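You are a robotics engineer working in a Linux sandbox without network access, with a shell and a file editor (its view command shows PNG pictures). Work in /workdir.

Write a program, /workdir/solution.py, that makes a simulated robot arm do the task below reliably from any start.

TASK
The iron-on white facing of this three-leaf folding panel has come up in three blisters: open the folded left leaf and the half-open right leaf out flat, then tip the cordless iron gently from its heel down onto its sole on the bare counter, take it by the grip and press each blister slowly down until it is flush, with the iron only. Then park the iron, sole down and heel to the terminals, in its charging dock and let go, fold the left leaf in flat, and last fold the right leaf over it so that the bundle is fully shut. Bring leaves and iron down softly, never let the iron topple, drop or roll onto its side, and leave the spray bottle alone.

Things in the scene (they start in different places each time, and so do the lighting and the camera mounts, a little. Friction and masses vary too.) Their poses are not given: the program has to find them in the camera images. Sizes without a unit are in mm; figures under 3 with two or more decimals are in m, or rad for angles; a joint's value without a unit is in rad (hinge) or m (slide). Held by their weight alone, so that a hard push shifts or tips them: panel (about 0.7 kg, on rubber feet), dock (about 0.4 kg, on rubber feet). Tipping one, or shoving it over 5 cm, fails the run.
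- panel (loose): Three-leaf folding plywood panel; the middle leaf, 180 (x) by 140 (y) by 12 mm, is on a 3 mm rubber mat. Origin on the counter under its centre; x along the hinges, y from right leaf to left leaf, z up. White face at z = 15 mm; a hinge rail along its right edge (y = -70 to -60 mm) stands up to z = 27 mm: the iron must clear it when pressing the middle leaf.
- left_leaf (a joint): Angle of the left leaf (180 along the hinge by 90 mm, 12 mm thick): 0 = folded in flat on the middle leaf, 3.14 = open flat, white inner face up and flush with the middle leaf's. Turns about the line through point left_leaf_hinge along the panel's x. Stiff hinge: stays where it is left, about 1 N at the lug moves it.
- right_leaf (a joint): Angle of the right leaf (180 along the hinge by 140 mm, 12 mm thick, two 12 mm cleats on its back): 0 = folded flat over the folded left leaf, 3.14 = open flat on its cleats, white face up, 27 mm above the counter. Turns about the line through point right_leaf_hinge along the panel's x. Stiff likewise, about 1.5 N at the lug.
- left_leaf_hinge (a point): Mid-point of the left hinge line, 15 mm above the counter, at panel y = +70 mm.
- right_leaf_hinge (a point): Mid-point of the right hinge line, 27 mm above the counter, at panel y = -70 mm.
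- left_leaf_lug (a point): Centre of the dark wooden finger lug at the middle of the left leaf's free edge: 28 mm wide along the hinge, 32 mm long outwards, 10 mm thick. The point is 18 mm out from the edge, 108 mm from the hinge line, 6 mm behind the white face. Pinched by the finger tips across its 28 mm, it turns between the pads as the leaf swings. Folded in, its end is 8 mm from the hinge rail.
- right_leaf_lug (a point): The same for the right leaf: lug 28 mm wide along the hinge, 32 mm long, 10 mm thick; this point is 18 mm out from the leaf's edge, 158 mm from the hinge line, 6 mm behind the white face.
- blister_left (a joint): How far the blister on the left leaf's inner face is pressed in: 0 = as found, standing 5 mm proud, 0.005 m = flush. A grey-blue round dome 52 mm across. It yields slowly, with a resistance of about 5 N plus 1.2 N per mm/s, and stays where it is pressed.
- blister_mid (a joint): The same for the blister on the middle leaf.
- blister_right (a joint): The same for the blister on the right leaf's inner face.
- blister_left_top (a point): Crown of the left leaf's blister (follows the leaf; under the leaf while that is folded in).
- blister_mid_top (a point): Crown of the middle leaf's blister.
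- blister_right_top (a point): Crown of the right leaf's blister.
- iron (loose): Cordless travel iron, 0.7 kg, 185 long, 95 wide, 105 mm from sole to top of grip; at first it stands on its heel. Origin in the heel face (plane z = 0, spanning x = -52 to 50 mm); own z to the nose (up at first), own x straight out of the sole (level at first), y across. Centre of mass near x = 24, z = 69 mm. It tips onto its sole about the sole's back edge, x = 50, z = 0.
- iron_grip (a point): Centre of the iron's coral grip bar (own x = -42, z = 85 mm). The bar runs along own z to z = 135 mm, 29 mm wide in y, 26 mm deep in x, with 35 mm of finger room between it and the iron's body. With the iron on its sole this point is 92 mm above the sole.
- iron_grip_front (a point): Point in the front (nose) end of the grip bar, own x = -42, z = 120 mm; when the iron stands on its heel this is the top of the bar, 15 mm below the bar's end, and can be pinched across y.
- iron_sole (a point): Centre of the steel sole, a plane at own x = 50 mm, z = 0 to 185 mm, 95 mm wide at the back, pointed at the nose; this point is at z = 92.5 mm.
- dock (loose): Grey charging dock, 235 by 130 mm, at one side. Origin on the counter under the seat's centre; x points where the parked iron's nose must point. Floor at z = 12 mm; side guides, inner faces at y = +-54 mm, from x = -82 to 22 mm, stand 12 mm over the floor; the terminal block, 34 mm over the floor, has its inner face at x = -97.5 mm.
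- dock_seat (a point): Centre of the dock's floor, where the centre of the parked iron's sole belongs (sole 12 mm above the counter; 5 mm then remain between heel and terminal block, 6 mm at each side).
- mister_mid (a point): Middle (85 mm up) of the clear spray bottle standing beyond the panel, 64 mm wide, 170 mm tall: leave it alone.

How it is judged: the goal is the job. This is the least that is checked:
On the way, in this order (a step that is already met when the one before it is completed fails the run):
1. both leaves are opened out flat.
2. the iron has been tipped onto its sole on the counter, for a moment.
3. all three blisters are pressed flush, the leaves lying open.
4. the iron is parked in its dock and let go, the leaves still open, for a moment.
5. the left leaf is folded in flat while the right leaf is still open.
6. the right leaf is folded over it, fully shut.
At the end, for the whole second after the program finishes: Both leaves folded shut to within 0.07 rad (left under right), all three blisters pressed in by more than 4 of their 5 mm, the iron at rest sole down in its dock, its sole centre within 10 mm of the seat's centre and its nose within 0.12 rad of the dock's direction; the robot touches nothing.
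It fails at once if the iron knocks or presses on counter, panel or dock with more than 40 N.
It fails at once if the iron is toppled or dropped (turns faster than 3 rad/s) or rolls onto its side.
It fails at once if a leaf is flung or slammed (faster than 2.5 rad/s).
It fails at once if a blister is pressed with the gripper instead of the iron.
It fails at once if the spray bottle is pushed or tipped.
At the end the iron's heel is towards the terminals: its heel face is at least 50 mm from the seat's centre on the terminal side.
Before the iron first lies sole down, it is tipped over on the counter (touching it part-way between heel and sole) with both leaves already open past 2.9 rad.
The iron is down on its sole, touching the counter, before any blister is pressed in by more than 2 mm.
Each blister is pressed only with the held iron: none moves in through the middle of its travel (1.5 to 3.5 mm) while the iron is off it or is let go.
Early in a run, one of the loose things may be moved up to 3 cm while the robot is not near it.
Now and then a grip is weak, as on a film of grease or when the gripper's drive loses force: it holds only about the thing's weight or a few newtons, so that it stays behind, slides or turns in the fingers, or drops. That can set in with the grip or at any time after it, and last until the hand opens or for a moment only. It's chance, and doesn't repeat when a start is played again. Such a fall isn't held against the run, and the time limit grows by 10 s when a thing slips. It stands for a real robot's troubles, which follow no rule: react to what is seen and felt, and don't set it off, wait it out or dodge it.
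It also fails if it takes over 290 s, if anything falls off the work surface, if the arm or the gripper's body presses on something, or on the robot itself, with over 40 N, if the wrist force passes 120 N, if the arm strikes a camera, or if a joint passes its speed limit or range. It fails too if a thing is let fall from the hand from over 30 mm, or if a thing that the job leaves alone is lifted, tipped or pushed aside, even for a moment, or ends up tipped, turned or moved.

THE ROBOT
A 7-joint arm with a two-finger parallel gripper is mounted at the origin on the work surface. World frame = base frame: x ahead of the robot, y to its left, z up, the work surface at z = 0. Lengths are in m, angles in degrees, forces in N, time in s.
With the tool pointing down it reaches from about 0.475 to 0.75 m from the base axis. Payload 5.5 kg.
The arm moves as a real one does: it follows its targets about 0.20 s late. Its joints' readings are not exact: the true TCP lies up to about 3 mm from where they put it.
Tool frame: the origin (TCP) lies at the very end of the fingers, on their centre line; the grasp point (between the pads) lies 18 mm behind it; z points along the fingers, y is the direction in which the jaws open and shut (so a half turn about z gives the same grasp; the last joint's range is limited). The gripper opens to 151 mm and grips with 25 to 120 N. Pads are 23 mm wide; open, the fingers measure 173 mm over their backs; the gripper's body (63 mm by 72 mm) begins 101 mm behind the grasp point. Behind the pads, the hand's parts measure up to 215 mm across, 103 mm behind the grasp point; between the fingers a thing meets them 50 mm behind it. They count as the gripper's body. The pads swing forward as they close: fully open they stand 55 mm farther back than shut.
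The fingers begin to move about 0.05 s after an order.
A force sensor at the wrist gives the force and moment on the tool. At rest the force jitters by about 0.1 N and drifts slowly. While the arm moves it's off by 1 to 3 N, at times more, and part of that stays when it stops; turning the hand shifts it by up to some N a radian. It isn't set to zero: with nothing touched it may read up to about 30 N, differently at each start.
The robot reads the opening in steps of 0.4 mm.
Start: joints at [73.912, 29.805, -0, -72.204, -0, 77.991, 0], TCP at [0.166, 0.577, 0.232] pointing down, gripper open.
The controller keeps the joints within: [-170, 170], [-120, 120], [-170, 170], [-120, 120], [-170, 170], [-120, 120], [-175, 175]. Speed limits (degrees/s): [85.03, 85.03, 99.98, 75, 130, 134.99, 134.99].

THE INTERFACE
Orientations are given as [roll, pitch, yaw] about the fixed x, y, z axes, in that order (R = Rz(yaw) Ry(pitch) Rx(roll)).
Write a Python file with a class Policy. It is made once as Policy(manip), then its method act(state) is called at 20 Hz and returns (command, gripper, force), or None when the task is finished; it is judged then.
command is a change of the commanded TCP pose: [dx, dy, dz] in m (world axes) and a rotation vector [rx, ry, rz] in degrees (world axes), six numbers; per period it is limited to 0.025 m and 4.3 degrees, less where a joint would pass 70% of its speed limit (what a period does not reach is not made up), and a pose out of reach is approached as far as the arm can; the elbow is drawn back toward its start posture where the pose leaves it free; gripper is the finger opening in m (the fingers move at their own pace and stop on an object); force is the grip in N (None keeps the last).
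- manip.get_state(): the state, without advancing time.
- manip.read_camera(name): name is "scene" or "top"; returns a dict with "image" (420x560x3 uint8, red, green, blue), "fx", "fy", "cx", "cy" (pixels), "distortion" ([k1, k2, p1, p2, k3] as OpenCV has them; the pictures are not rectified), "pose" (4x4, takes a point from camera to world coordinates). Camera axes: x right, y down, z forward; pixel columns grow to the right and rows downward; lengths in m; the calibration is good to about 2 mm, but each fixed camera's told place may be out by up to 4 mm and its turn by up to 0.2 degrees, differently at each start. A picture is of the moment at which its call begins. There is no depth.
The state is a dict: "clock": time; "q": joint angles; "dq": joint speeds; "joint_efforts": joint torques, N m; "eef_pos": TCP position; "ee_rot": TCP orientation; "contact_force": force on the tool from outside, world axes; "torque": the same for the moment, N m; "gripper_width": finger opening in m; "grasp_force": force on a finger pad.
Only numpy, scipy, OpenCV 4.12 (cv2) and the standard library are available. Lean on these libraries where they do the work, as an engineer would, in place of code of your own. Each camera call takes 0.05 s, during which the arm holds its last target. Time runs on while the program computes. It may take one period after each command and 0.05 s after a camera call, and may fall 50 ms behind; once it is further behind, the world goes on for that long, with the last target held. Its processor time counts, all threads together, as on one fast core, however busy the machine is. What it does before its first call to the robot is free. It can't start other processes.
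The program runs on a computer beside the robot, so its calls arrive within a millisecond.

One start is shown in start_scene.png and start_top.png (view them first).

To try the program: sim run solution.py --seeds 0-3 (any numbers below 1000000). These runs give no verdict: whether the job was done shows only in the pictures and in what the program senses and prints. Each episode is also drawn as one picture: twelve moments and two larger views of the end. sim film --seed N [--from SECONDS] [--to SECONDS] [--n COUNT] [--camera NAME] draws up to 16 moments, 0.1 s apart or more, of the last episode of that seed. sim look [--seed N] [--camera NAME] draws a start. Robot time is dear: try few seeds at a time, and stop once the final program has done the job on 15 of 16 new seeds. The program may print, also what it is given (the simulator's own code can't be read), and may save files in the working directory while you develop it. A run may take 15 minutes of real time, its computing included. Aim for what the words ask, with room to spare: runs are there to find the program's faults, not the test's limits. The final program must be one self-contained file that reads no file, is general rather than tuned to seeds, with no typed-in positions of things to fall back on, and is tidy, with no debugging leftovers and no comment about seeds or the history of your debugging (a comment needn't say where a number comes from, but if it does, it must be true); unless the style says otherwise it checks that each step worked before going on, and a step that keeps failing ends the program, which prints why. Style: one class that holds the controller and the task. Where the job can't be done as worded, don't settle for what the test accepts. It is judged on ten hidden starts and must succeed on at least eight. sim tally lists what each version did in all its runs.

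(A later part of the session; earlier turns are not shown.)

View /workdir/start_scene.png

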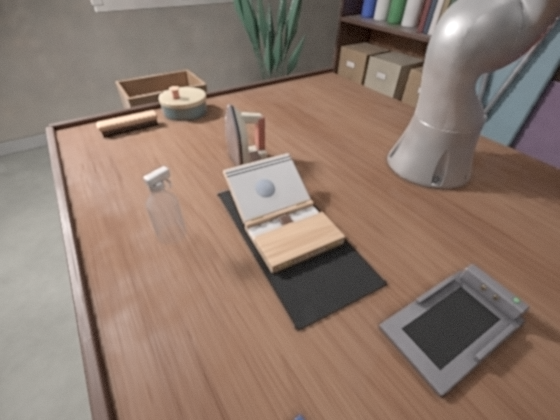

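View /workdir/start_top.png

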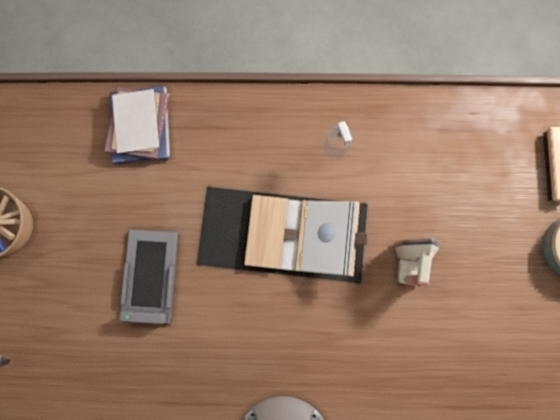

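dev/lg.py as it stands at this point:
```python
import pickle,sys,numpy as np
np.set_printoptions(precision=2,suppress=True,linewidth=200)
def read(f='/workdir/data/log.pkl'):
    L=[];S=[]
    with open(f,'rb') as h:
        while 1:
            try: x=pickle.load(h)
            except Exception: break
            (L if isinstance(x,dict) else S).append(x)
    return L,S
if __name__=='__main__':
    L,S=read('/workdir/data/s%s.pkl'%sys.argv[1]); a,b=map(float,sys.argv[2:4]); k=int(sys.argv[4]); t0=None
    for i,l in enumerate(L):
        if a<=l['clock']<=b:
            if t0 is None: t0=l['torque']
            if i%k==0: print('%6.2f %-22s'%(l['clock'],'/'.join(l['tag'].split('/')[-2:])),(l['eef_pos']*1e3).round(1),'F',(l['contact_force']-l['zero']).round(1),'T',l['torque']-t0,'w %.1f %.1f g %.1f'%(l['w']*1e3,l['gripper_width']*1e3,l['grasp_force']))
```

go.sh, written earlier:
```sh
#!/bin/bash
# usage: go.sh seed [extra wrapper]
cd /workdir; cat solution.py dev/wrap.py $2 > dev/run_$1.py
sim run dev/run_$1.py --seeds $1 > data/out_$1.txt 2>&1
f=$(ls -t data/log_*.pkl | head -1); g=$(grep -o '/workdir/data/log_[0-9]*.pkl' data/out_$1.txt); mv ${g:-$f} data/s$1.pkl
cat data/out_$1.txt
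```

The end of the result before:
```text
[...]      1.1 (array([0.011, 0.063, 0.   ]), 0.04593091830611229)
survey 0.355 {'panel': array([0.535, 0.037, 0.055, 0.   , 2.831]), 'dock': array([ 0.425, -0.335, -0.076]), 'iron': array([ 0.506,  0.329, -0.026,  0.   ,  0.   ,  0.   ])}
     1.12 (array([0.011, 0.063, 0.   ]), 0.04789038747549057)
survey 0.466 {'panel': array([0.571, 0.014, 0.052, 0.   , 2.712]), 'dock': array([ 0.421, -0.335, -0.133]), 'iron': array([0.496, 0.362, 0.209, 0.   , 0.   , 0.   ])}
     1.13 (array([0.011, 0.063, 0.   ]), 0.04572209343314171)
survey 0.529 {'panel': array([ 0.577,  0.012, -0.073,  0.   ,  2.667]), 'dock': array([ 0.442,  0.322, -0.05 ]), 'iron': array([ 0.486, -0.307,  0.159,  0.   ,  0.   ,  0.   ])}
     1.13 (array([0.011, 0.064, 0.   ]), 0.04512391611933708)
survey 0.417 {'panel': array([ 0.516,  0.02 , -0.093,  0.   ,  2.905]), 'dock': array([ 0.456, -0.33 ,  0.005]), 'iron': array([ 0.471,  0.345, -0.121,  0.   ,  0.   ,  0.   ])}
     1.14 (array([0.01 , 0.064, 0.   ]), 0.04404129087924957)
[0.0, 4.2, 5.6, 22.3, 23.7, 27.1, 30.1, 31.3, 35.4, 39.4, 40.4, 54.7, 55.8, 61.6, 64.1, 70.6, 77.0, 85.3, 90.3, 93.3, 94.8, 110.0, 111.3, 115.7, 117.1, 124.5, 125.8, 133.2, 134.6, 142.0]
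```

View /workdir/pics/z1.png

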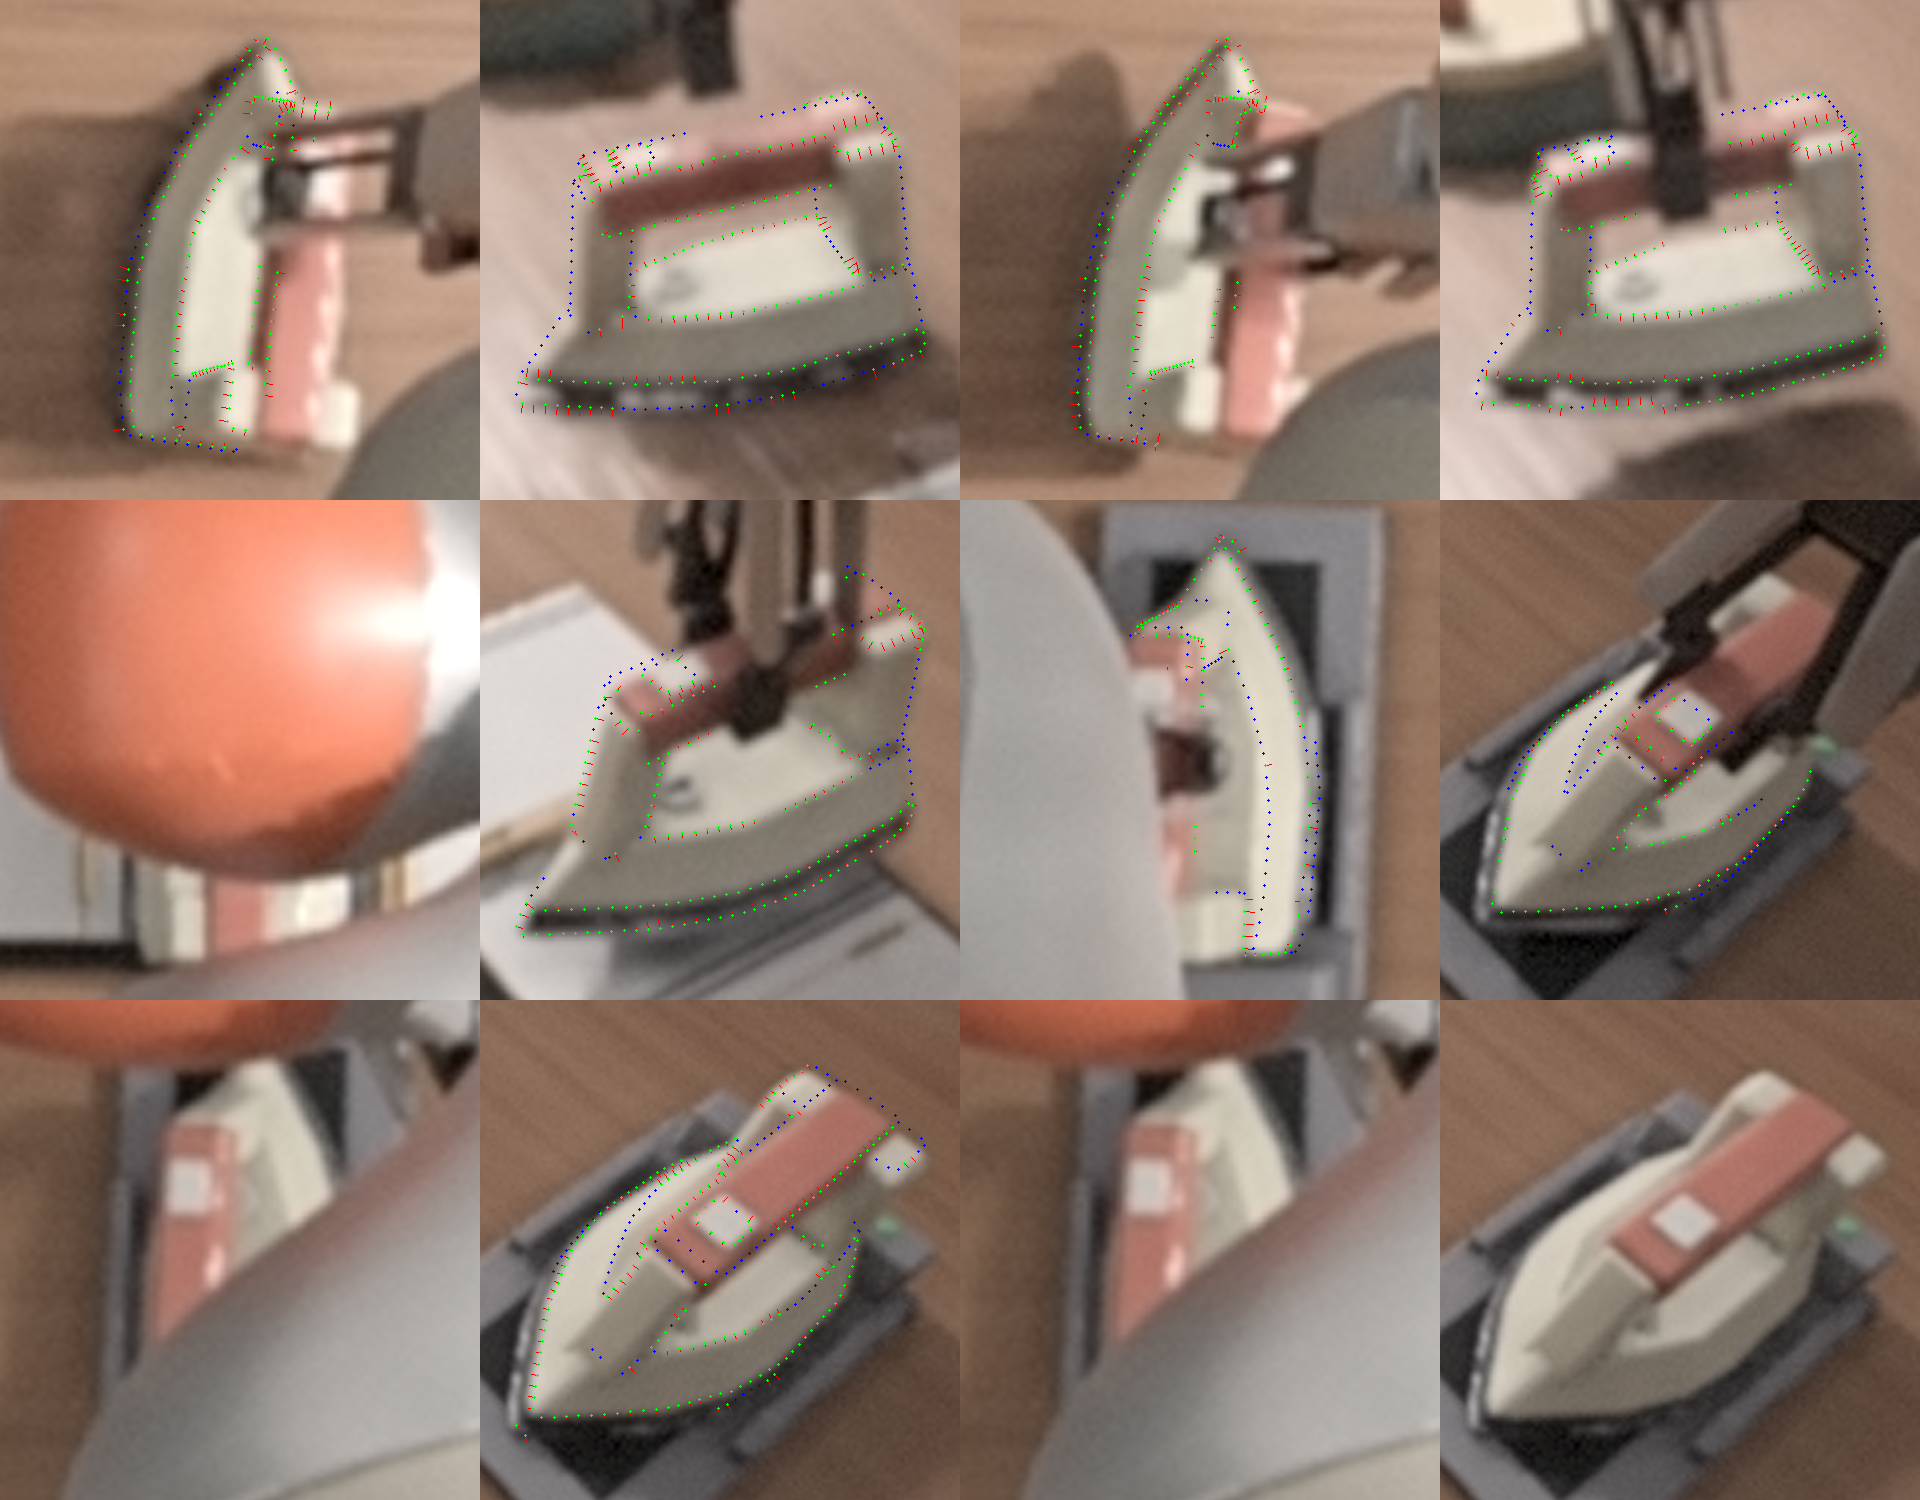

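```bash
cd /workdir; dev/go.sh 5; dev/go.sh 0
```

```text
seed 5: stopped at 94.71 s: the force at the wrist passed 120 N (94.71 s, 5.44 s of it while the program computed)
  peaks (forces smoothed over 0.04 s; joint_speed as a share of its limit): {'wrist_N': 120.04, 'joint_speed': 0.7}
  printed:
    LOG /workdir/data/log_3555060.pkl
    0.0 survey 0.442 {'panel': array([ 0.567,  0.033, -0.045,  0.   ,  2.858]), 'dock': array([ 0.422, -0.313, -0.081]), 'iron': array([ 0.471,  0.322, -0.162,  0.   ,  0.   ,  0.   ])}
    5.3 track panel 0.634 0.603 [ 0.089 -0.145  1.432  0.     0.   ]
    12.5 pinched [-0.5    0.023 -1.737] 0.028
    23.6 pushed left -0.153
    26.9 track panel 0.783 0.753 [-0.265  0.394 -0.509  0.     0.   ]
    26.9 leaf left 0.783 [ 0.567  0.033 -0.044  3.138  2.858] [-0.251  0.497 -0.55  -3.51   0.   ]
    28.6 track panel 0.769 0.739 [ 0.032 -0.156  0.467  0.     0.   ]
    32.8 pushed right -0.096
    34.3 track panel 0.815 0.786 [0.171 0.197 1.431 0.    0.   ]
    34.3 leaf right 0.816 [ 0.567  0.033 -0.043  3.142  3.134] [ 0.182  0.207  1.503  0.    -7.408]
    38.2 track iron -0.016 0.496 [ 18.745 -13.825   0.322   0.      0.      0.   ]
    38.9 track iron 0.517 0.487 [-0.173 -0.115  2.902  0.     0.     0.   ]
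    43.3 pinched [-0.487  0.104 -1.737] 0.03
    43.3 room -0.007
    53.5 track iron -0.005 0.129 [ 35.723 -32.474  92.575   0.      0.      0.   ]
    53.5 track iron -0.039 0.368 [-10.655 -14.641  24.058   0.      0.      0.   ]
    53.5 track panel 0.81 0.78 [ 0.055  0.097 -0.749  0.     0.   ]
    53.5 track dock 0.548 0.518 [-0.     0.005 -0.451]
    53.5 blisters {'left': (array([ 0.02 , -0.043,  0.   ]), 0.0465095192193985), 'panel': (array([-0.02 ,  0.004,  0.015]), 0.04702780768275261), 'right': (array([0.01 , 0.063, 0.   ]), 0.04588067904114723)}
    54.8 track iron 0.422 0.388 [ 0.603 -1.698  9.397  0.     0.     0.   ]
    61.4 pinch failed 0.034 1.464
    62.8 track iron 0.48 0.482 [-1.099 -5.284  1.849  0.     0.     0.   ]
    62.8 track iron 0.431 0.391 [ 3.079 -3.316  3.887  0.     0.     0.   ]
    62.8 track iron 0.417 0.386 [ 4.16  -2.704  3.709  0.     0.     0.   ]
    62.8 track iron 0.358 0.271 [ 6.986 -2.235 23.152  0.     0.     0.   ]
    62.8 track iron 0.179 0.161 [  3.337   1.742 -38.521   0.      0.      0.   ]
    62.8 track iron 0.223 0.194 [ 7.257  2.026 -4.3    0.     0.     0.   ]
    62.8 fallen (np.float64(0.5147461725701371), array([ 0.478,  0.287, -0.123,  1.571,  0.   ,  0.   ])) (np.float64(0.46317674661131475), array([ 0.479,  0.287, -0.123,  1.568,  0.002, -0.   ]))
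    64.5 track iron 0.476 0.443 [ 0.672  0.199 -4.515  0.     0.     0.   ]
    71.0 pinch failed 0.038 2.486
    72.4 track iron 0.523 0.476 [-2.269 -4.642 36.659  0.     0.     0.   ]
    72.4 track iron 0.466 0.447 [ 2.07  -3.282 43.541  0.     0.     0.   ]
    72.4 track iron 0.452 0.435 [ 3.247 -2.782 43.631  0.     0.     0.   ]
    72.4 track iron 0.181 0.348 [ 9.085 -1.223 41.794  0.     0.     0.   ]
    72.4 track iron 0.308 0.146 [ 2.802 -5.806 50.47   0.     0.     0.   ]
    72.4 track iron 0.05 0.211 [13.563  2.672 13.853  0.     0.     0.   ]
    72.4 fallen (np.float64(0.5060087942175262), array([ 0.476,  0.282, -0.089,  1.571,  0.   ,  0.   ])) (np.float64(0.467621438612092), array([ 0.477,  0.282, -0.086,  1.558,  0.001,  0.001]))
    74.1 track iron 0.458 0.431 [ 0.547  0.375 -4.905  0.     0.     0.   ]
    80.6 pinch failed 0.038 2.707
    82.0 track iron 0.503 0.458 [-2.149 -5.021 36.852  0.     0.     0.   ]
    82.0 track iron 0.464 0.418 [ 2.108 -3.489 43.429  0.     0.     0.   ]
    82.0 track iron 0.453 0.413 [ 3.283 -3.06  44.647  0.     0.     0.   ]
    82.0 track iron 0.324 0.378 [ 8.756 -2.016 50.825  0.     0.     0.   ]
    82.0 track iron 0.334 0.3 [ 3.742 -5.984 47.67   0.     0.     0.   ]
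    82.0 track iron 0.206 0.231 [10.585  2.028 27.622  0.     0.     0.   ]
    82.0 fallen (np.float64(0.48838807901350884), array([ 0.475,  0.277, -0.054,  1.571,  0.   ,  0.   ])) (np.float64(0.4431775927766522), array([ 0.476,  0.277, -0.051,  1.562,  0.003,  0.002]))
    83.6 track iron 0.461 0.442 [ 0.555  0.214 -3.219  0.     0.     0.   ]
    88.7 pinched [-0.485  0.138 -1.737] 0.029
    90.7 weight 5.703
    90.7 carry stopped [0. 0. 0.] 0.0
    92.2 track iron 0.473 0.469 [-2.418  0.775 54.903  0.     0.     0.   ]
    92.2 track iron 0.096 0.417 [-0.906  2.057 74.593  0.     0.     0.   ]
    92.2 track iron 0.067 0.434 [ 0.353  3.071 71.522  0.     0.     0.   ]
    92.2 track iron -0.026 0.366 [ 4.223  6.071 66.872  0.     0.     0.   ]
    92.2 track iron 0.085 0.226 [ 0.188 -0.055 78.039  0.     0.     0.   ]
    92.2 track iron 0.106 0.246 [ 2.897  7.171 71.512  0.     0.     0.   ]
    92.2 fallen (np.float64(0.49914865959115334), array([0.475, 0.265, 0.011, 1.571, 0.   , 0.   ])) (np.float64(0.4329881193293531), array([ 0.476,  0.265,  0.019,  1.539, -0.005,  0.011]))
    93.9 track iron 0.484 0.448 [-0.503  0.475 -3.258  0.     0.     0.   ]
seed 5 drawn, picture: /workdir/pics/film_17_5.png
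1 run
seed 0: ran (176.18 s, 6.88 s of it while the program computed)
  peaks (forces smoothed over 0.04 s; joint_speed as a share of its limit): {'wrist_N': 17.31, 'joint_speed': 0.53}
  printed:
    LOG /workdir/data/log_7741438.pkl
    0.0 survey 0.485 {'panel': array([ 0.554,  0.012, -0.099,  0.   ,  2.725]), 'dock': array([ 0.453,  0.351, -0.15 ]), 'iron': array([ 0.49 , -0.312,  0.115,  0.   ,  0.   ,  0.   ])}
    5.3 track panel 0.567 0.537 [ 0.031 -0.579  1.888  0.     0.   ]
    12.4 pinched [ 0.332 -0.033 -1.702] 0.028
    23.4 pushed left -0.165
    26.8 track panel 0.839 0.809 [ 0.051  1.035 -2.147  0.     0.   ]
    26.8 leaf left 0.839 [ 0.554  0.013 -0.099  3.136  2.725] [ 0.069  1.191 -2.211 -5.365  0.   ]
    28.4 track panel 0.822 0.792 [0.051 0.066 0.898 0.    0.   ]
    33.1 pushed right 0.023
    34.6 track panel 0.855 0.825 [0.061 0.084 0.148 0.    0.   ]
    34.6 leaf right 0.863 [ 0.554  0.013 -0.098  3.142  3.133] [ 0.063  0.13   0.116  0.    -8.303]
    37.8 track iron 0.612 0.568 [ 9.181 12.353 -5.126  0.     0.     0.   ]
    38.5 track iron 0.598 0.568 [-0.035 -0.151 -1.974  0.     0.     0.   ]
    42.3 pinched [ 0.308  0.186 -1.702] 0.029
    42.3 room -0.004
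    52.2 track iron 0.013 0.02 [-12.184 -49.505 -60.316   0.      0.      0.   ]
    52.2 track iron 0.489 0.463 [-10.139  -2.822  -0.899   0.      0.      0.   ]
    52.2 track panel 0.851 0.821 [ 0.042 -0.168  0.525  0.     0.   ]
    52.2 track dock 0.492 0.462 [-0.036  0.072  0.789]
    52.2 blisters {'right': (array([0.01 , 0.064, 0.   ]), 0.04396909102797508), 'panel': (array([-0.02 ,  0.004,  0.015]), 0.04518197104334831), 'left': (array([ 0.02 , -0.043,  0.   ]), 0.04604315757751465)}
    53.5 track iron 0.477 0.444 [-0.164 -0.382  3.145  0.     0.     0.   ]
    57.4 pinched [ 0.219  0.985 -1.702] 0.029
    59.4 weight 7.1
    61.7 held 0.523 [ 0.598  3.345 -1.161  0.     0.     0.   ]
    66.1 lowered True 6.133 [-2.279  0.731 17.278]
    70.2 track iron 0.104 0.362 [-20.896 -30.349 -37.001   0.      0.      0.   ]
    70.2 track iron 0.061 0.393 [-11.031 -17.945 -19.24    0.      0.      0.   ]
    70.2 track iron 0.259 0.229 [2.716 0.517 2.164 0.    0.    0.   ]
    70.2 track iron 0.571 0.541 [-1.843 -2.94   9.858  0.     0.     0.   ]
    70.2 track iron 0.045 0.305 [ -8.758 -35.482 148.662   0.      0.      0.   ]
    70.2 track iron 0.452 0.435 [-5.137  2.525 -6.058  0.     0.     0.   ]
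    70.2 fallen (np.float64(0.5705684226028322), array([ 0.45 , -0.115, -0.087,  1.571,  0.027,  0.   ])) (np.float64(0.48178848045260153), array([ 0.442, -0.121, -0.121,  1.613,  0.021,  0.006]))
    71.6 track iron 0.588 0.56 [-0.124 -0.194  0.485  0.     0.     0.   ]
    75.8 pinched [ 0.319  2.138 -1.702] 0.029
    77.2 weight 6.841
    79.2 held 0.529 [-0.523 -2.793 10.895  0.     0.     0.   ]
    85.9 lowered True 0.7 [-4.179 -0.077 18.701]
    88.9 held 0.516 [ 0.353 -2.789 15.919  0.     0.     0.   ]
    95.8 lowered True 0.542 [-2.186  0.44  16.906]
    100.2 held 0.464 [  1.914  -0.005 -10.028   0.      0.      0.   ]
    104.8 lowered True 0.663 [-2.122 -1.351 13.765]
    106.2 track iron 0.455 0.429 [ 2.301  0.012 -7.72   0.     0.     0.   ]
    106.2 docked [ 4.271 -0.36  12.   ] -0.008
    106.2 track panel 0.854 0.824 [ 0.001  0.112 -0.134  0.     0.   ]
    106.2 crown right -0.0 0.044
    106.2 crown panel -0.0 0.045
    106.2 crown left 0.0 0.046
    110.3 track panel 0.841 0.811 [ 0.226 -0.103 -1.527  0.     0.   ]
    117.4 pinched [-0.815  2.249 -1.88 ] 0.028
    128.4 pushed left 0.26
    130.7 track panel 0.709 0.679 [-0.536  0.382  2.848  0.     0.   ]
    130.7 leaf left 0.718 [ 0.554  0.014 -0.097  2.071  3.142] [  -0.568    0.658    2.744 2070.643    0.   ]
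    133.8 track panel 0.756 0.726 [ 0.05  -0.175 -0.46   0.     0.   ]
    138.2 pinch failed 0.023 0.0
    141.6 track panel 0.714 0.684 [-0.057  0.132  0.479  0.     0.   ]
    141.6 leaf left 0.719 [ 0.554  0.014 -0.097  2.069  3.142] [-0.054  0.173  0.492 -1.613  0.   ]
    144.6 track panel 0.74 0.71 [ 0.053 -0.162 -0.118  0.     0.   ]
    149.0 pinch failed 0.023 0.0
    152.4 track panel 0.701 0.671 [-0.02   0.159 -0.054  0.     0.   ]
    152.4 leaf left 0.718 [ 0.554  0.014 -0.097  2.07   3.142] [-0.021  0.163 -0.065  0.935  0.   ]
    155.6 track panel 0.739 0.709 [ 0.066 -0.131 -0.318  0.     0.   ]
    160.0 pinch failed 0.023 0.0
    163.4 track panel 0.713 0.683 [-0.079  0.128  0.46   0.     0.   ]
    163.4 leaf left 0.719 [ 0.554  0.014 -0.097  2.069  3.142] [-0.078  0.144  0.467 -0.635  0.   ]
    166.4 track panel 0.739 0.709 [ 0.049 -0.182 -0.228  0.     0.   ]
    170.9 pinch failed 0.023 0.0
    174.3 track panel 0.703 0.673 [-0.045  0.17   0.11   0.     0.   ]
    174.3 leaf left 0.719 [ 0.554  0.014 -0.097  2.069  3.142] [-0.044  0.177  0.121 -0.375  0.   ]
    Giving up at 174 s: the left leaf does not shut
    END 174.2667
seed 0 drawn, picture: /workdir/pics/film_18_0.png
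1 run
```

View /workdir/pics/film_17_5.png

```bash
cd /workdir; python3 dev/lg.py 5 39 53 5 | cut -c1-150; echo; python3 dev/lg.py 5 55 61.5 5; echo;  python3 dev/lg.py 5 88 95 4; echo; python3 dev/lg.py 0 57 69 6
```

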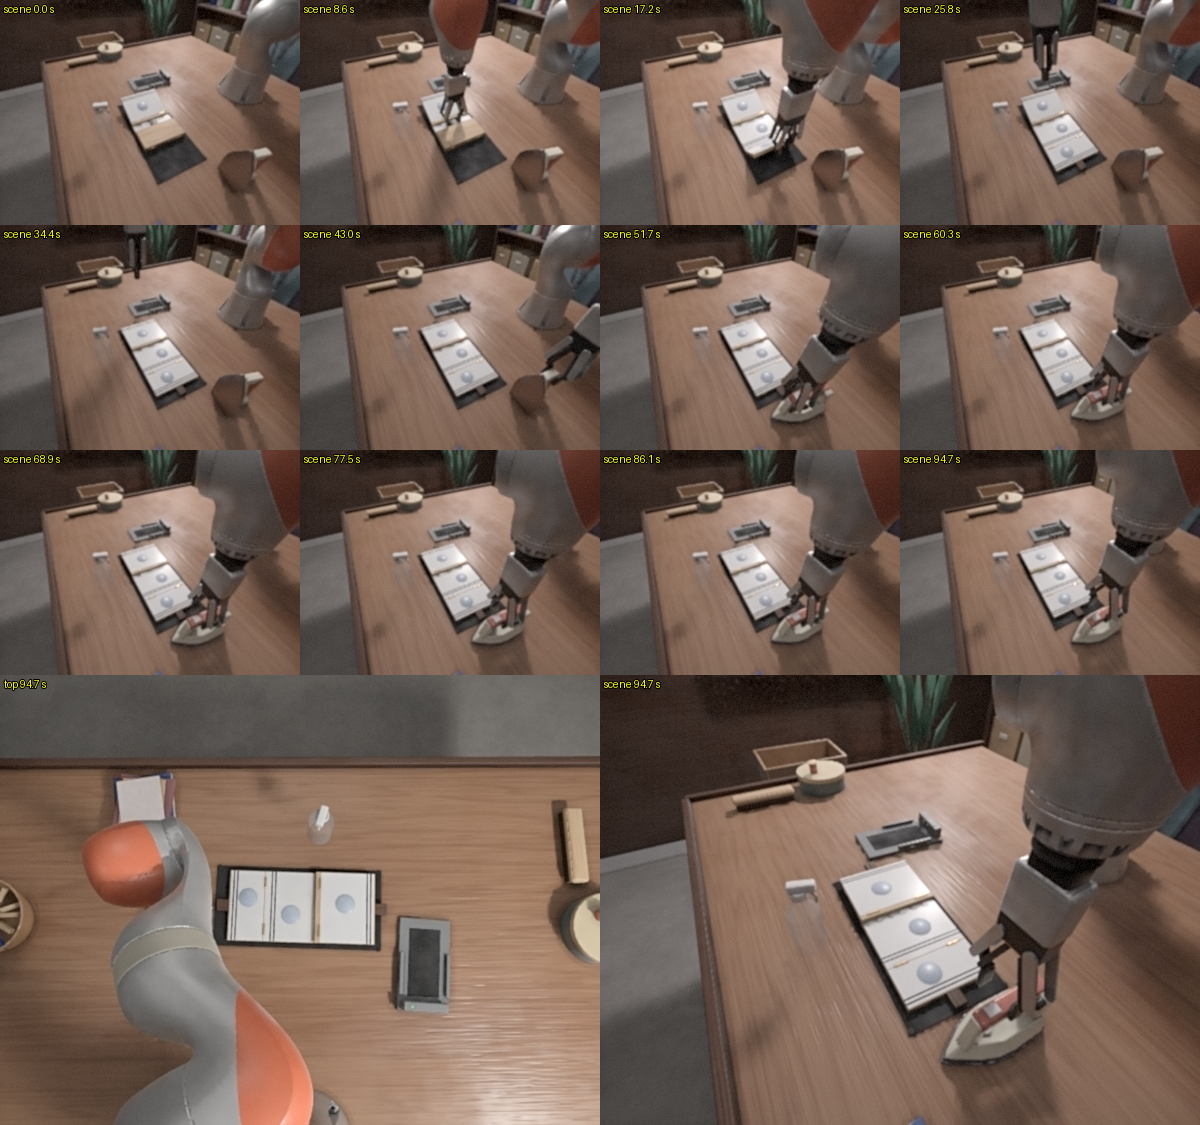

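```text
 39.33 tip_iron/move          [405.5 310.8 168.2] F [0.5 0.2 0.8] T [0.01 0.01 0.01] w 54.0 53.9 g 0.0
 39.58 tip_iron/move          [405.5 310.8 150.8] F [1.1 0.4 1. ] T [ 0.02 -0.    0.01] w 54.0 53.9 g 0.0
 39.83 tip_iron/move          [405.8 311.2 123.9] F [1.2 0.9 1.2] T [ 0.13 -0.12  0.03] w 54.0 53.9 g 0.0
 40.08 tare/wait              [405.3 310.5 104.7] F [ 0.4  0.1 -0.3] T [ 0.17 -0.03  0.03] w 54.0 53.9 g 0.3
 40.33 tare/wait              [405.2 310.5 100.9] F [0.6 0.4 0.5] T [ 0.17 -0.03  0.02] w 54.0 53.9 g 0.3
 40.58 tip_iron/pinch         [405.3 310.5 100.6] F [ 0.1 -0.1 -0. ] T [ 0.17 -0.04  0.03] w 49.9 53.9 g 0.3
 40.83 tip_iron/pinch         [405.3 310.5 100.6] F [-0.1  0.3  0. ] T [0.26 0.02 0.05] w 47.9 48.8 g 0.4
 41.08 tip_iron/pinch         [405.2 310.5 100.6] F [-0.1  0.4  0.3] T [0.26 0.01 0.06] w 45.9 46.7 g 0.3
 41.33 tip_iron/pinch         [405.3 310.6 100.6] F [-0.   0.5  0.3] T [ 0.3  -0.02  0.06] w 43.9 44.9 g 0.4
 41.58 tip_iron/pinch         [405.3 310.6 100.6] F [0.1 0.3 0.1] T [ 0.29 -0.01  0.07] w 41.9 42.7 g 0.4
 41.83 tip_iron/pinch         [405.3 310.6 100.6] F [-0.1  0.3  0.2] T [ 0.27 -0.01  0.06] w 39.9 40.6 g 0.4
 42.08 tip_iron/pinch         [405.3 310.6 100.6] F [-0.1  0.4  0. ] T [ 0.28 -0.01  0.06] w 37.9 38.8 g 0.4
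 42.33 tip_iron/pinch         [405.3 310.6 100.6] F [-0.2  0.3  0.2] T [ 0.26 -0.01  0.06] w 35.9 36.6 g 0.4
 42.58 tip_iron/pinch         [405.3 310.7 100.6] F [-0.2  0.2  0. ] T [ 0.25 -0.01  0.07] w 33.9 34.8 g 0.4
 42.83 tip_iron/pinch         [405.3 310.6 100.6] F [-0.3  0.3  0.1] T [0.26 0.   0.06] w 31.9 32.7 g 0.4
 43.08 tip_iron/pinch         [405.3 310.7 100.6] F [-0.3  0.4  1.8] T [ 0.27 -0.03  0.12] w 30.1 30.9 g 5.2
 43.33 tip_iron/roll_over_edge [405.4 310.8 100.7] F [-0.8  0.4  4.1] T [ 0.33 -0.04  0.16] w 29.8 30.2 g 14.3
 43.58 tip_iron/roll_over_edge [405.4 310.7 100.8] F [ 0.2  0.6 -2.2] T [ 0.44 -0.05  0.16] w 29.8 30.2 g 13.6
 43.83 tip_iron/roll_over_edge [406.3 310.3 101.6] F [ 0.3  0.2 -4.1] T [0.17 0.16 0.11] w 29.7 30.2 g 13.6
 44.08 tip_iron/roll_over_edge [408.5 309.9 103.2] F [ 0.  -0.3 -4.3] T [0.13 0.3  0.07] w 29.6 30.2 g 12.1
 44.33 tip_iron/roll_over_edge [412.2 309.3 105.8] F [ 0.2 -0.  -3.7] T [0.2  0.27 0.1 ] w 29.2 29.8 g 10.5
 44.58 tip_iron/roll_over_edge [417.2 308.5 109.1] F [ 0.2  0.1 -3.9] T [0.19 0.2  0.1 ] w 28.5 29.1 g 9.3
 44.83 tip_iron/roll_over_edge [423.6 307.5 112.9] F [ 0.4 -0.4 -5.4] T [0.13 0.39 0.04] w 28.1 28.7 g 14.5
 45.08 tip_iron/roll_over_edge [431.4 306.2 116.9] F [-0.1  0.3 -5.5] T [0.16 0.41 0.04] w 28.3 28.4 g 15.2
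 45.33 tip_iron/roll_over_edge [440.5 304.8 120.8] F [-0.2 -0.2 -4.9] T [0.18 0.44 0.05] w 28.5 28.4 g 15.3
 45.58 tip_iron/roll_over_edge [451.  303.1 124.5] F [ 0.2  0.2 -5. ] T [0.22 0.37 0.05] w 28.4 28.7 g 13.2
 45.83 tip_iron/roll_over_edge [462.5 301.3 127.7] F [ 0.1  0.3 -4.4] T [0.22 0.39 0.04] w 28.3 28.7 g 13.2
 46.08 tip_iron/roll_over_edge [475.  299.4 130. ] F [-0.3  0.6 -3.7] T [0.24 0.42 0.05] w 28.2 28.7 g 13.2
 46.33 tip_iron/roll_over_edge [488.2 297.3 131.3] F [ 0.1 -0.3 -3.4] T [0.27 0.44 0.05] w 28.2 28.7 g 14.2
 46.58 tip_iron/roll_over_edge [501.8 295.2 131.4] F [ 0.   0.7 -2. ] T [0.37 0.36 0.04] w 28.2 28.7 g 14.4
 46.83 tip_iron/roll_over_edge [515.6 293.1 130.3] F [ 0.1  1.  -0.6] T [0.5  0.24 0.05] w 28.3 28.7 g 14.6
 47.08 tip_iron/roll_over_edge [529.3 291.  128. ] F [0.1 0.9 0.5] T [0.57 0.07 0.04] w 28.4 28.7 g 14.9
 47.33 tip_iron/roll_over_edge [542.3 288.9 124.4] F [0.9 1.1 0.8] T [ 0.56 -0.16  0.02] w 28.5 28.7 g 14.1
 47.58 tip_iron/roll_over_edge [554.6 287.  119.9] F [1.4 0.7 1. ] T [ 0.42 -0.29 -0.  ] w 28.4 28.7 g 13.3
 47.83 tip_iron/roll_over_edge [565.8 285.  114.4] F [1.  0.5 0.2] T [ 0.29 -0.25  0.01] w 28.3 28.7 g 13.2
 48.08 tip_iron/roll_over_edge [575.8 283.4 108.5] F [ 1.9  0.4 -0.5] T [ 0.25 -0.23 -0.  ] w 28.2 28.7 g 13.3
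 48.33 tip_iron/roll_over_edge [584.5 282.  102.5] F [ 1.5 -0.2 -0.5] T [ 0.23 -0.18 -0.01] w 28.2 28.7 g 14.2
 48.58 tip_iron/roll_over_edge [592.  280.8  96.6] F [ 1.1  0.1 -0.4] T [ 0.21 -0.14 -0.01] w 28.2 28.7 g 14.3
 48.83 tip_iron/roll_over_edge [598.1 279.8  91. ] F [ 1.2 -0.4 -0.7] T [ 0.19 -0.13 -0.01] w 28.3 28.7 g 14.4
 49.08 tip_iron/roll_over_edge [603.  279.   86.2] F [ 1.1  0.5 -1.1] T [ 0.18 -0.12 -0.01] w 28.4 28.7 g 14.4
 49.33 tip_iron/roll_over_edge [606.6 278.4  82.2] F [ 0.9 -0.1 -1.3] T [ 0.15 -0.11 -0.01] w 28.4 28.7 g 14.4
 49.58 tip_iron/roll_over_edge [609.1 278.   79.5] F [ 1.2 -0.3 -1.7] T [ 0.13 -0.1  -0.  ] w 28.5 28.7 g 14.4
 49.83 roll_over_edge/touch   [610.5 277.7  77.8] F [ 1.1 -0.3 -1.2] T [ 0.15 -0.09 -0.02] w 28.5 28.7 g 14.2
 50.08 roll_over_edge/touch   [610.9 277.7  76.9] F [ 1.1 -0.3 -1.3] T [ 0.04 -0.11  0.  ] w 28.5 28.7 g 13.7
 50.33 roll_over_edge/touch   [610.9 277.7  75.8] F [ 1.  -0.5 -1.6] T [ 0.03 -0.12  0.  ] w 28.4 28.7 g 13.7
 50.58 roll_over_edge/touch   [610.9 277.6  74.5] F [ 1.3 -0.6 -1.6] T [ 0.02 -0.12  0.  ] w 28.4 28.7 g 13.7
 50.83 roll_over_edge/touch   [610.9 277.7  73.2] F [ 1.3 -0.5 -1.7] T [ 0.01 -0.13  0.01] w 28.4 28.7 g 13.7
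 51.08 roll_over_edge/touch   [610.9 277.7  72. ] F [ 1.1 -0.5 -1.7] T [-0.   -0.12  0.01] w 28.3 28.7 g 13.7
 51.33 roll_over_edge/touch   [610.9 277.7  70.8] F [ 1.  -0.4 -1.7] T [-0.01 -0.11  0.  ] w 28.3 28.7 g 13.7
 51.58 roll_over_edge/touch   [610.9 277.6  69.5] F [ 1.  -0.4 -1.6] T [ 0.   -0.11  0.02] w 28.2 28.7 g 13.7
 51.83 roll_over_edge/touch   [610.9 277.6  68.2] F [ 0.8 -0.6 -1.7] T [ 0.   -0.11  0.01] w 28.2 28.7 g 14.1
 52.08 roll_over_edge/touch   [610.9 277.6  67. ] F [ 0.9 -0.6 -1.5] T [-0.   -0.11  0.02] w 28.2 28.7 g 14.1
 52.33 let_go/wait            [610.8 277.7  66.6] F [-0.  -0.5 -0.8] T [0.   0.03 0.01] w 54.0 43.1 g 0.0
 52.58 let_go/move            [610.9 277.7  66.9] F [-0.3 -0.4 -0.8] T [0.   0.01 0.02] w 54.0 53.9 g 0.0
 52.83 let_go/move            [610.7 277.6  71.8] F [-0.3 -0.1 -2.3] T [0.   0.03 0.02] w 54.0 53.9 g 0.0

 55.23 pick_iron/move         [561.8 271.1 128.3] F [ 0.3 -0.2 -0.6] T [ 0.01 -0.01  0.  ] w 54.0 53.9 g 0.0
 55.48 pick_iron/move         [562.  270.9 113.6] F [ 0.9  0.  -0.6] T [ 0.02 -0.01  0.01] w 54.0 53.9 g 0.0
 55.73 pick_iron/move         [562.5 270.8  88.1] F [ 0.1  1.  -0.2] T [ 0.48 -0.05 -0.01] w 54.0 53.9 g 0.7
 55.98 tare/wait              [562.4 270.4  72.1] F [0.2 1.1 0.7] T [ 0.58 -0.05 -0.02] w 54.0 53.9 g 0.9
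 56.23 tare/wait              [562.5 270.4  69.6] F [0.1 0.8 0.5] T [ 0.45 -0.03 -0.01] w 54.0 53.9 g 0.7
 56.48 pick_iron/pinch        [562.5 270.4  69.4] F [ 0.  -1.2 -1.4] T [0.02 0.   0.01] w 49.3 50.3 g 0.0
 56.73 pick_iron/pinch        [562.5 270.4  69.4] F [0.1 0.7 0.6] T [ 0.65 -0.03 -0.01] w 47.2 48.1 g 1.0
 56.98 pick_iron/pinch        [562.5 270.4  69.4] F [0.2 0.7 1. ] T [ 0.66 -0.04 -0.02] w 45.3 46.0 g 1.0
 57.23 pick_iron/pinch        [562.6 270.7  69.5] F [-0.6  2.5  2.3] T [ 1.14  0.15 -0.02] w 44.9 44.9 g 1.7
 57.48 pick_iron/pinch        [562.5 271.   69.4] F [-0.4  1.6  1.5] T [ 0.92  0.13 -0.01] w 44.1 44.5 g 1.4
 57.73 pick_iron/pinch        [562.6 271.3  69.4] F [-0.3  1.7  1.6] T [ 0.94  0.09 -0.  ] w 43.5 43.8 g 1.4
 57.98 pick_iron/pinch        [562.7 271.7  69.5] F [-0.4  1.8  1.6] T [ 0.97  0.09 -0.01] w 42.8 43.1 g 1.4
 58.23 pick_iron/pinch        [562.7 272.   69.5] F [-0.5  1.7  1.6] T [ 0.94  0.07 -0.02] w 42.1 42.4 g 1.4
 58.48 pick_iron/pinch        [562.7 272.3  69.4] F [-0.3  2.   1.7] T [ 0.96  0.09 -0.01] w 41.5 41.6 g 1.4
 58.73 pick_iron/pinch        [562.8 272.7  69.5] F [-0.2  1.7  1.4] T [ 0.93  0.05 -0.01] w 40.8 40.9 g 1.4
 58.98 pick_iron/pinch        [562.8 273.1  69.5] F [-0.3  1.8  1.9] T [ 1.    0.07 -0.  ] w 40.0 40.2 g 1.5
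 59.23 pick_iron/pinch        [562.9 273.3  69.5] F [-0.1  1.7  1.8] T [ 0.96  0.05 -0.02] w 39.4 39.8 g 1.5
 59.48 pick_iron/pinch        [563.  273.7  69.5] F [-0.2  1.5  1.7] T [ 0.94  0.03 -0.02] w 38.7 39.1 g 1.4
 59.73 pick_iron/pinch        [563.  274.   69.5] F [-0.2  1.7  2. ] T [ 0.95  0.04 -0.02] w 38.1 38.4 g 1.4
 59.98 pick_iron/pinch        [563.  274.3  69.4] F [-0.1  1.8  1.7] T [ 0.94  0.02 -0.02] w 37.5 37.7 g 1.4
 60.23 pick_iron/pinch        [563.1 274.7  69.5] F [-0.1  1.8  2.2] T [ 0.98  0.03 -0.02] w 36.7 37.0 g 1.5
 60.48 pick_iron/pinch        [563.1 275.   69.5] F [-0.3  1.8  1.9] T [ 0.97  0.02 -0.01] w 36.0 36.3 g 1.5
 60.73 pick_iron/pinch        [563.2 275.3  69.4] F [-0.2  1.3  1.5] T [ 0.87  0.01 -0.02] w 35.3 35.9 g 1.3
 60.98 pick_iron/pinch        [563.2 275.7  69.5] F [-0.3  1.8  1.7] T [ 0.96  0.03 -0.01] w 34.7 34.8 g 1.5
 61.23 pick_iron/pinch        [563.3 276.   69.5] F [-0.1  1.6  1.7] T [ 0.92  0.02 -0.01] w 34.0 34.5 g 1.4
 61.48 let_go/wait            [563.2 276.1  69.4] F [-0.2 -1.2 -1.3] T [-0.    0.01  0.01] w 54.0 40.2 g 0.0

 88.17 pick_iron/pinch        [559.2 261.6  69.6] F [-0.1  0.1 -0.7] T [-0.01 -0.    0.02] w 30.0 30.9 g 2.7
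 88.37 pick_iron/pinch        [559.2 261.6  69.6] F [ 0.  -0.1 -0.4] T [-0.02 -0.    0.01] w 28.6 29.4 g 2.7
 88.57 pick_iron/pinch        [559.2 261.6  69.7] F [-0.8  0.1  2.5] T [-0.07  0.22 -0.13] w 28.2 28.7 g 15.5
 88.77 clamp/wait             [559.2 261.7  70.1] F [-3.4 -0.  15.2] T [-0.31  1.07 -0.31] w 0.0 26.2 g 89.4
 88.97 clamp/wait             [559.3 261.6  69.9] F [-1.6 -0.   7.3] T [-0.19  0.43 -0.29] w 0.0 26.2 g 90.9
 89.17 pick_iron/move         [559.1 261.2  69.4] F [ 0.3 -2.1 -4.9] T [-0.73 -0.15 -0.13] w 0.0 28.7 g 13.2
 89.37 pick_iron/move         [558.9 261.1  71. ] F [ 0.2 -2.3 -7.1] T [-0.88 -0.04 -0.13] w 0.0 28.7 g 12.4
 89.57 pick_iron/move         [558.9 261.1  77.5] F [-0.2 -3.1 -6.6] T [-0.92 -0.02 -0.1 ] w 0.0 28.7 g 10.3
 89.77 pick_iron/move         [558.9 261.1  87.9] F [-0.2 -3.  -6.7] T [-1.   -0.02 -0.11] w 0.0 28.4 g 13.2
 89.97 pick_iron/move         [558.9 261.1  98.9] F [-0.2 -3.1 -6.3] T [-1.04 -0.03 -0.02] w 0.0 28.0 g 13.2
 90.17 pick_iron/wait         [559.  260.8 107.3] F [-0.5 -4.8 -5.5] T [-1.7   0.01  0.06] w 0.0 0.0 g 0.0
 90.37 pick_iron/wait         [558.9 260.9 110.6] F [-0.2 -5.2 -5.8] T [-1.7   0.01  0.06] w 0.0 0.0 g 0.0
 90.57 pick_iron/wait         [558.9 260.8 111.2] F [-0.3 -5.2 -5.7] T [-1.69  0.01  0.06] w 0.0 0.0 g 0.0
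 90.77 let_go/wait            [559.3 260.  111.3] F [-0.7  2.9  0.4] T [-1.49  0.09  0.06] w 54.0 -0.0 g 0.0
 90.97 let_go/wait            [562.5 251.3 111.3] F [ 0.3 -0.3  0.1] T [-1.76  0.    0.06] w 54.0 30.2 g 0.0
 91.17 let_go/move            [563.2 249.4 111.2] F [-0.1 -0.2  0.1] T [-1.71  0.01  0.05] w 54.0 53.9 g 0.0
 91.37 let_go/move            [563.2 249.  115.4] F [-0.   0.3 -1.3] T [-1.71  0.01  0.06] w 54.0 53.9 g 0.0
 91.57 let_go/move            [563.3 249.1 138.8] F [-0.3  0.2 -0.6] T [-1.71  0.01  0.07] w 54.0 53.9 g 0.0
 91.77 let_go/move            [563.7 249.3 178.1] F [ 0.6 -0.4  0.6] T [-1.7   0.    0.06] w 54.0 53.9 g 0.0
 91.97 let_go/move            [563.8 249.3 216.3] F [ 0.7 -0.2  1.3] T [-1.71  0.01  0.06] w 54.0 53.9 g 0.0
 92.17 travel/move            [563.6 249.2 236.3] F [-0.  -0.1  0.9] T [-1.72  0.01  0.08] w 54.0 53.9 g 0.0
 92.97 travel/move            [562.9 249.7 241.2] F [-0.2 -0.6 -0.4] T [-1.74 -0.01  0.07] w 54.0 53.9 g 0.0
 93.17 travel/move            [560.5 253.1 241. ] F [0.1 0.3 1. ] T [-1.69  0.01  0.1 ] w 54.0 53.9 g 0.0
 93.38 travel/move            [560.  254.6 223.9] F [-0.1 -0.7  2.4] T [-1.68  0.03  0.1 ] w 54.0 53.9 g 0.0
 93.58 travel/move            [560.1 254.9 174.7] F [-0.1  0.5 -1.2] T [-1.7  -0.02  0.12] w 54.0 53.9 g 0.0
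 93.78 travel/wait            [559.3 254.6 138.7] F [ 0.1  0.3 -1.2] T [-1.72  0.01  0.11] w 54.0 53.9 g 0.0
 94.14 pick_iron/move         [559.3 254.6 129.5] F [ 0.  -0.3  0.3] T [-1.7 -0.   0.1] w 54.0 53.9 g 0.0
 94.34 pick_iron/move         [559.3 254.7 124.7] F [ 0.4 -0.3  1. ] T [-1.7   0.    0.11] w 54.0 53.9 g 0.0
 94.54 pick_iron/move         [559.3 254.8 108.7] F [ 0.1 -0.1  0.4] T [-1.69  0.01  0.11] w 54.0 53.9 g 0.0

 57.23 pick_iron/pinch        [ 568.5 -292.9   69.4] F [-0.2  0.3  2.6] T [-0.26  0.09 -0.04] w 28.1 28.7 g 10.6
 57.52 clamp/wait             [ 568.6 -292.9   69.9] F [-2.7  0.9 15.7] T [-0.06  0.9  -0.02] w 0.0 26.2 g 90.5
 57.83 pick_iron/move         [ 568.6 -293.    69.9] F [-2.9  0.8 15.6] T [-0.08  0.88  0.  ] w 0.0 26.2 g 90.5
 58.12 pick_iron/move         [ 568.3 -292.8   72.1] F [ 0.4 -0.5 -2.8] T [-0.63 -0.08  0.01] w 0.0 27.6 g 41.3
 58.42 pick_iron/move         [ 568.3 -292.6   84.8] F [ 0.  -0.1 -6.8] T [-0.39 -0.12  0.01] w 0.0 25.5 g 96.2
 58.73 pick_iron/move         [ 568.3 -292.7  101.1] F [-0.4  0.1 -6.8] T [-0.39 -0.13  0.01] w 0.0 25.5 g 96.2
 59.02 pick_iron/wait         [ 568.3 -292.7  109.8] F [-0.  -0.1 -6.6] T [-0.39 -0.12  0.02] w 0.0 25.5 g 96.2
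 59.33 pick_iron/wait         [ 568.3 -292.7  110.9] F [ 0.3 -0.1 -7.1] T [-0.39 -0.12  0.02] w 0.0 25.5 g 96.2
 59.62 press_blister/carry    [ 567.9 -291.3  111. ] F [ 0.1 -0.7 -0. ] T [-0.48 -0.14  0.02] w 0.0 25.5 g 96.2
 59.92 press_blister/carry    [ 564.6 -275.   111. ] F [ 0.3 -1.2 -0.2] T [-0.49 -0.15  0.02] w 0.0 25.5 g 96.2
 60.23 press_blister/carry    [ 557.4 -240.7  111. ] F [0.3 0.6 0.2] T [-0.46 -0.13  0.02] w 0.0 25.5 g 96.2
 60.52 press_blister/carry    [ 548.3 -197.   111.1] F [-0.3  0.2  0.4] T [-0.38 -0.1   0.02] w 0.0 25.5 g 96.2
 60.83 press_blister/carry    [ 539.4 -155.6  111.1] F [0.5 0.5 0.9] T [-0.34 -0.07  0.03] w 0.0 25.5 g 96.2
 61.12 press_blister/carry    [ 533.2 -127.5  111.1] F [ 0.1  0.1 -0.3] T [-0.3  -0.07  0.05] w 0.0 25.5 g 96.2
 61.42 press_blister/carry    [ 531.3 -118.9  111. ] F [-0.4 -0.2  0.3] T [-0.37 -0.06  0.04] w 0.0 25.5 g 96.2
 61.83 lower_iron/touch       [ 531.1 -118.3  111. ] F [0.  0.1 0. ] T [-0.4  -0.08  0.05] w 0.0 25.5 g 96.2
 62.12 lower_iron/touch       [ 531.1 -118.2  109.7] F [ 0.3 -0.2  0.2] T [-0.39 -0.07  0.04] w 0.0 25.5 g 96.2
 62.42 lower_iron/touch       [ 531.1 -118.2  107.5] F [-1.6  0.3  8. ] T [-0.33  0.34  0.05] w 0.0 25.5 g 97.2
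 62.73 lower_iron/bear_down   [ 531.1 -118.3  107.1] F [ 0.  -0.1  0.5] T [-0.4  -0.07  0.02] w 0.0 25.5 g 96.4
 63.02 lower_iron/bear_down   [ 531.2 -118.3  106.8] F [-1.4  0.2  7.2] T [-0.32  0.26  0.04] w 0.0 25.5 g 97.2
 63.33 lower_iron/bear_down   [ 531.2 -118.3  106.3] F [-1.2  0.3  7. ] T [-0.33  0.25  0.05] w 0.0 25.5 g 97.3
 63.62 lower_iron/bear_down   [ 531.2 -118.3  105.8] F [-1.1  0.2  6.9] T [-0.32  0.25  0.06] w 0.0 25.5 g 97.2
 63.92 lower_iron/bear_down   [ 531.2 -118.3  105.3] F [-1.2  0.1  7. ] T [-0.32  0.25  0.05] w 0.0 25.5 g 97.3
 64.22 lower_iron/bear_down   [ 531.2 -118.3  104.9] F [-1.1  0.2  6.9] T [-0.31  0.25  0.06] w 0.0 25.5 g 97.3
 64.53 lower_iron/bear_down   [ 531.2 -118.3  104.4] F [-1.2  0.3  7. ] T [-0.31  0.26  0.06] w 0.0 25.5 g 97.3
 64.83 lower_iron/bear_down   [ 531.2 -118.3  103.9] F [-1.  0.  7.] T [-0.38  0.26  0.06] w 0.0 25.5 g 97.3
 65.12 lower_iron/bear_down   [ 531.2 -118.3  103.4] F [-1.2 -0.3  6.9] T [-0.48  0.28  0.03] w 0.0 25.5 g 97.2
 65.42 lower_iron/bear_down   [ 531.2 -118.3  102.9] F [-1.2 -0.3  6.8] T [-0.47  0.28  0.03] w 0.0 25.5 g 97.3
 65.72 lower_iron/bear_down   [ 531.3 -118.3  102.5] F [-0.6  0.7 10.4] T [-0.3   0.24  0.02] w 0.0 25.5 g 97.7
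 66.03 lower_iron/bear_down   [ 531.3 -118.3  102.4] F [-2.3  0.7 17.2] T [-0.22  0.74  0.07] w 0.0 25.5 g 98.6
 66.33 loosen/wait            [ 531.1 -118.2  101.9] F [ 0.2 -0.1  0.8] T [-0.44 -0.09  0.05] w 28.6 28.7 g 9.3
 66.62 leave_iron/bear_down   [ 531.1 -118.3  102. ] F [ 0.  -0.   1.7] T [-0.41 -0.02  0.05] w 28.1 28.4 g 15.8
 66.92 leave_iron/bear_down   [ 531.2 -118.2  101.8] F [-1.8  0.9 11.1] T [-0.23  0.53  0.05] w 28.5 28.4 g 16.8
 67.22 leave_iron/wait        [ 531.2 -118.3  101.7] F [-2.6  0.8 14.9] T [-0.19  0.81  0.04] w 28.3 28.7 g 12.5
 67.53 leave_iron/wait        [ 531.2 -118.2  101.7] F [-2.2  0.9 13.4] T [-0.23  0.71  0.04] w 28.1 28.7 g 14.0
 67.83 leave_iron/wait        [ 531.2 -118.3  101.7] F [-2.2  0.8 13.4] T [-0.23  0.72  0.05] w 28.2 28.4 g 14.3
 68.12 leave_iron/wait        [ 531.3 -118.2  101.8] F [-2.3  0.8 13.3] T [-0.23  0.71  0.04] w 28.2 28.4 g 14.3
 68.42 leave_iron/wait        [ 531.2 -118.3  101.7] F [-2.3  0.9 13.2] T [-0.22  0.71  0.03] w 28.3 28.4 g 14.3
 68.72 let_go/wait            [ 531.2 -118.3  101.7] F [-2.2  0.7 13.2] T [-0.22  0.71  0.03] w 54.0 28.4 g 14.3
```

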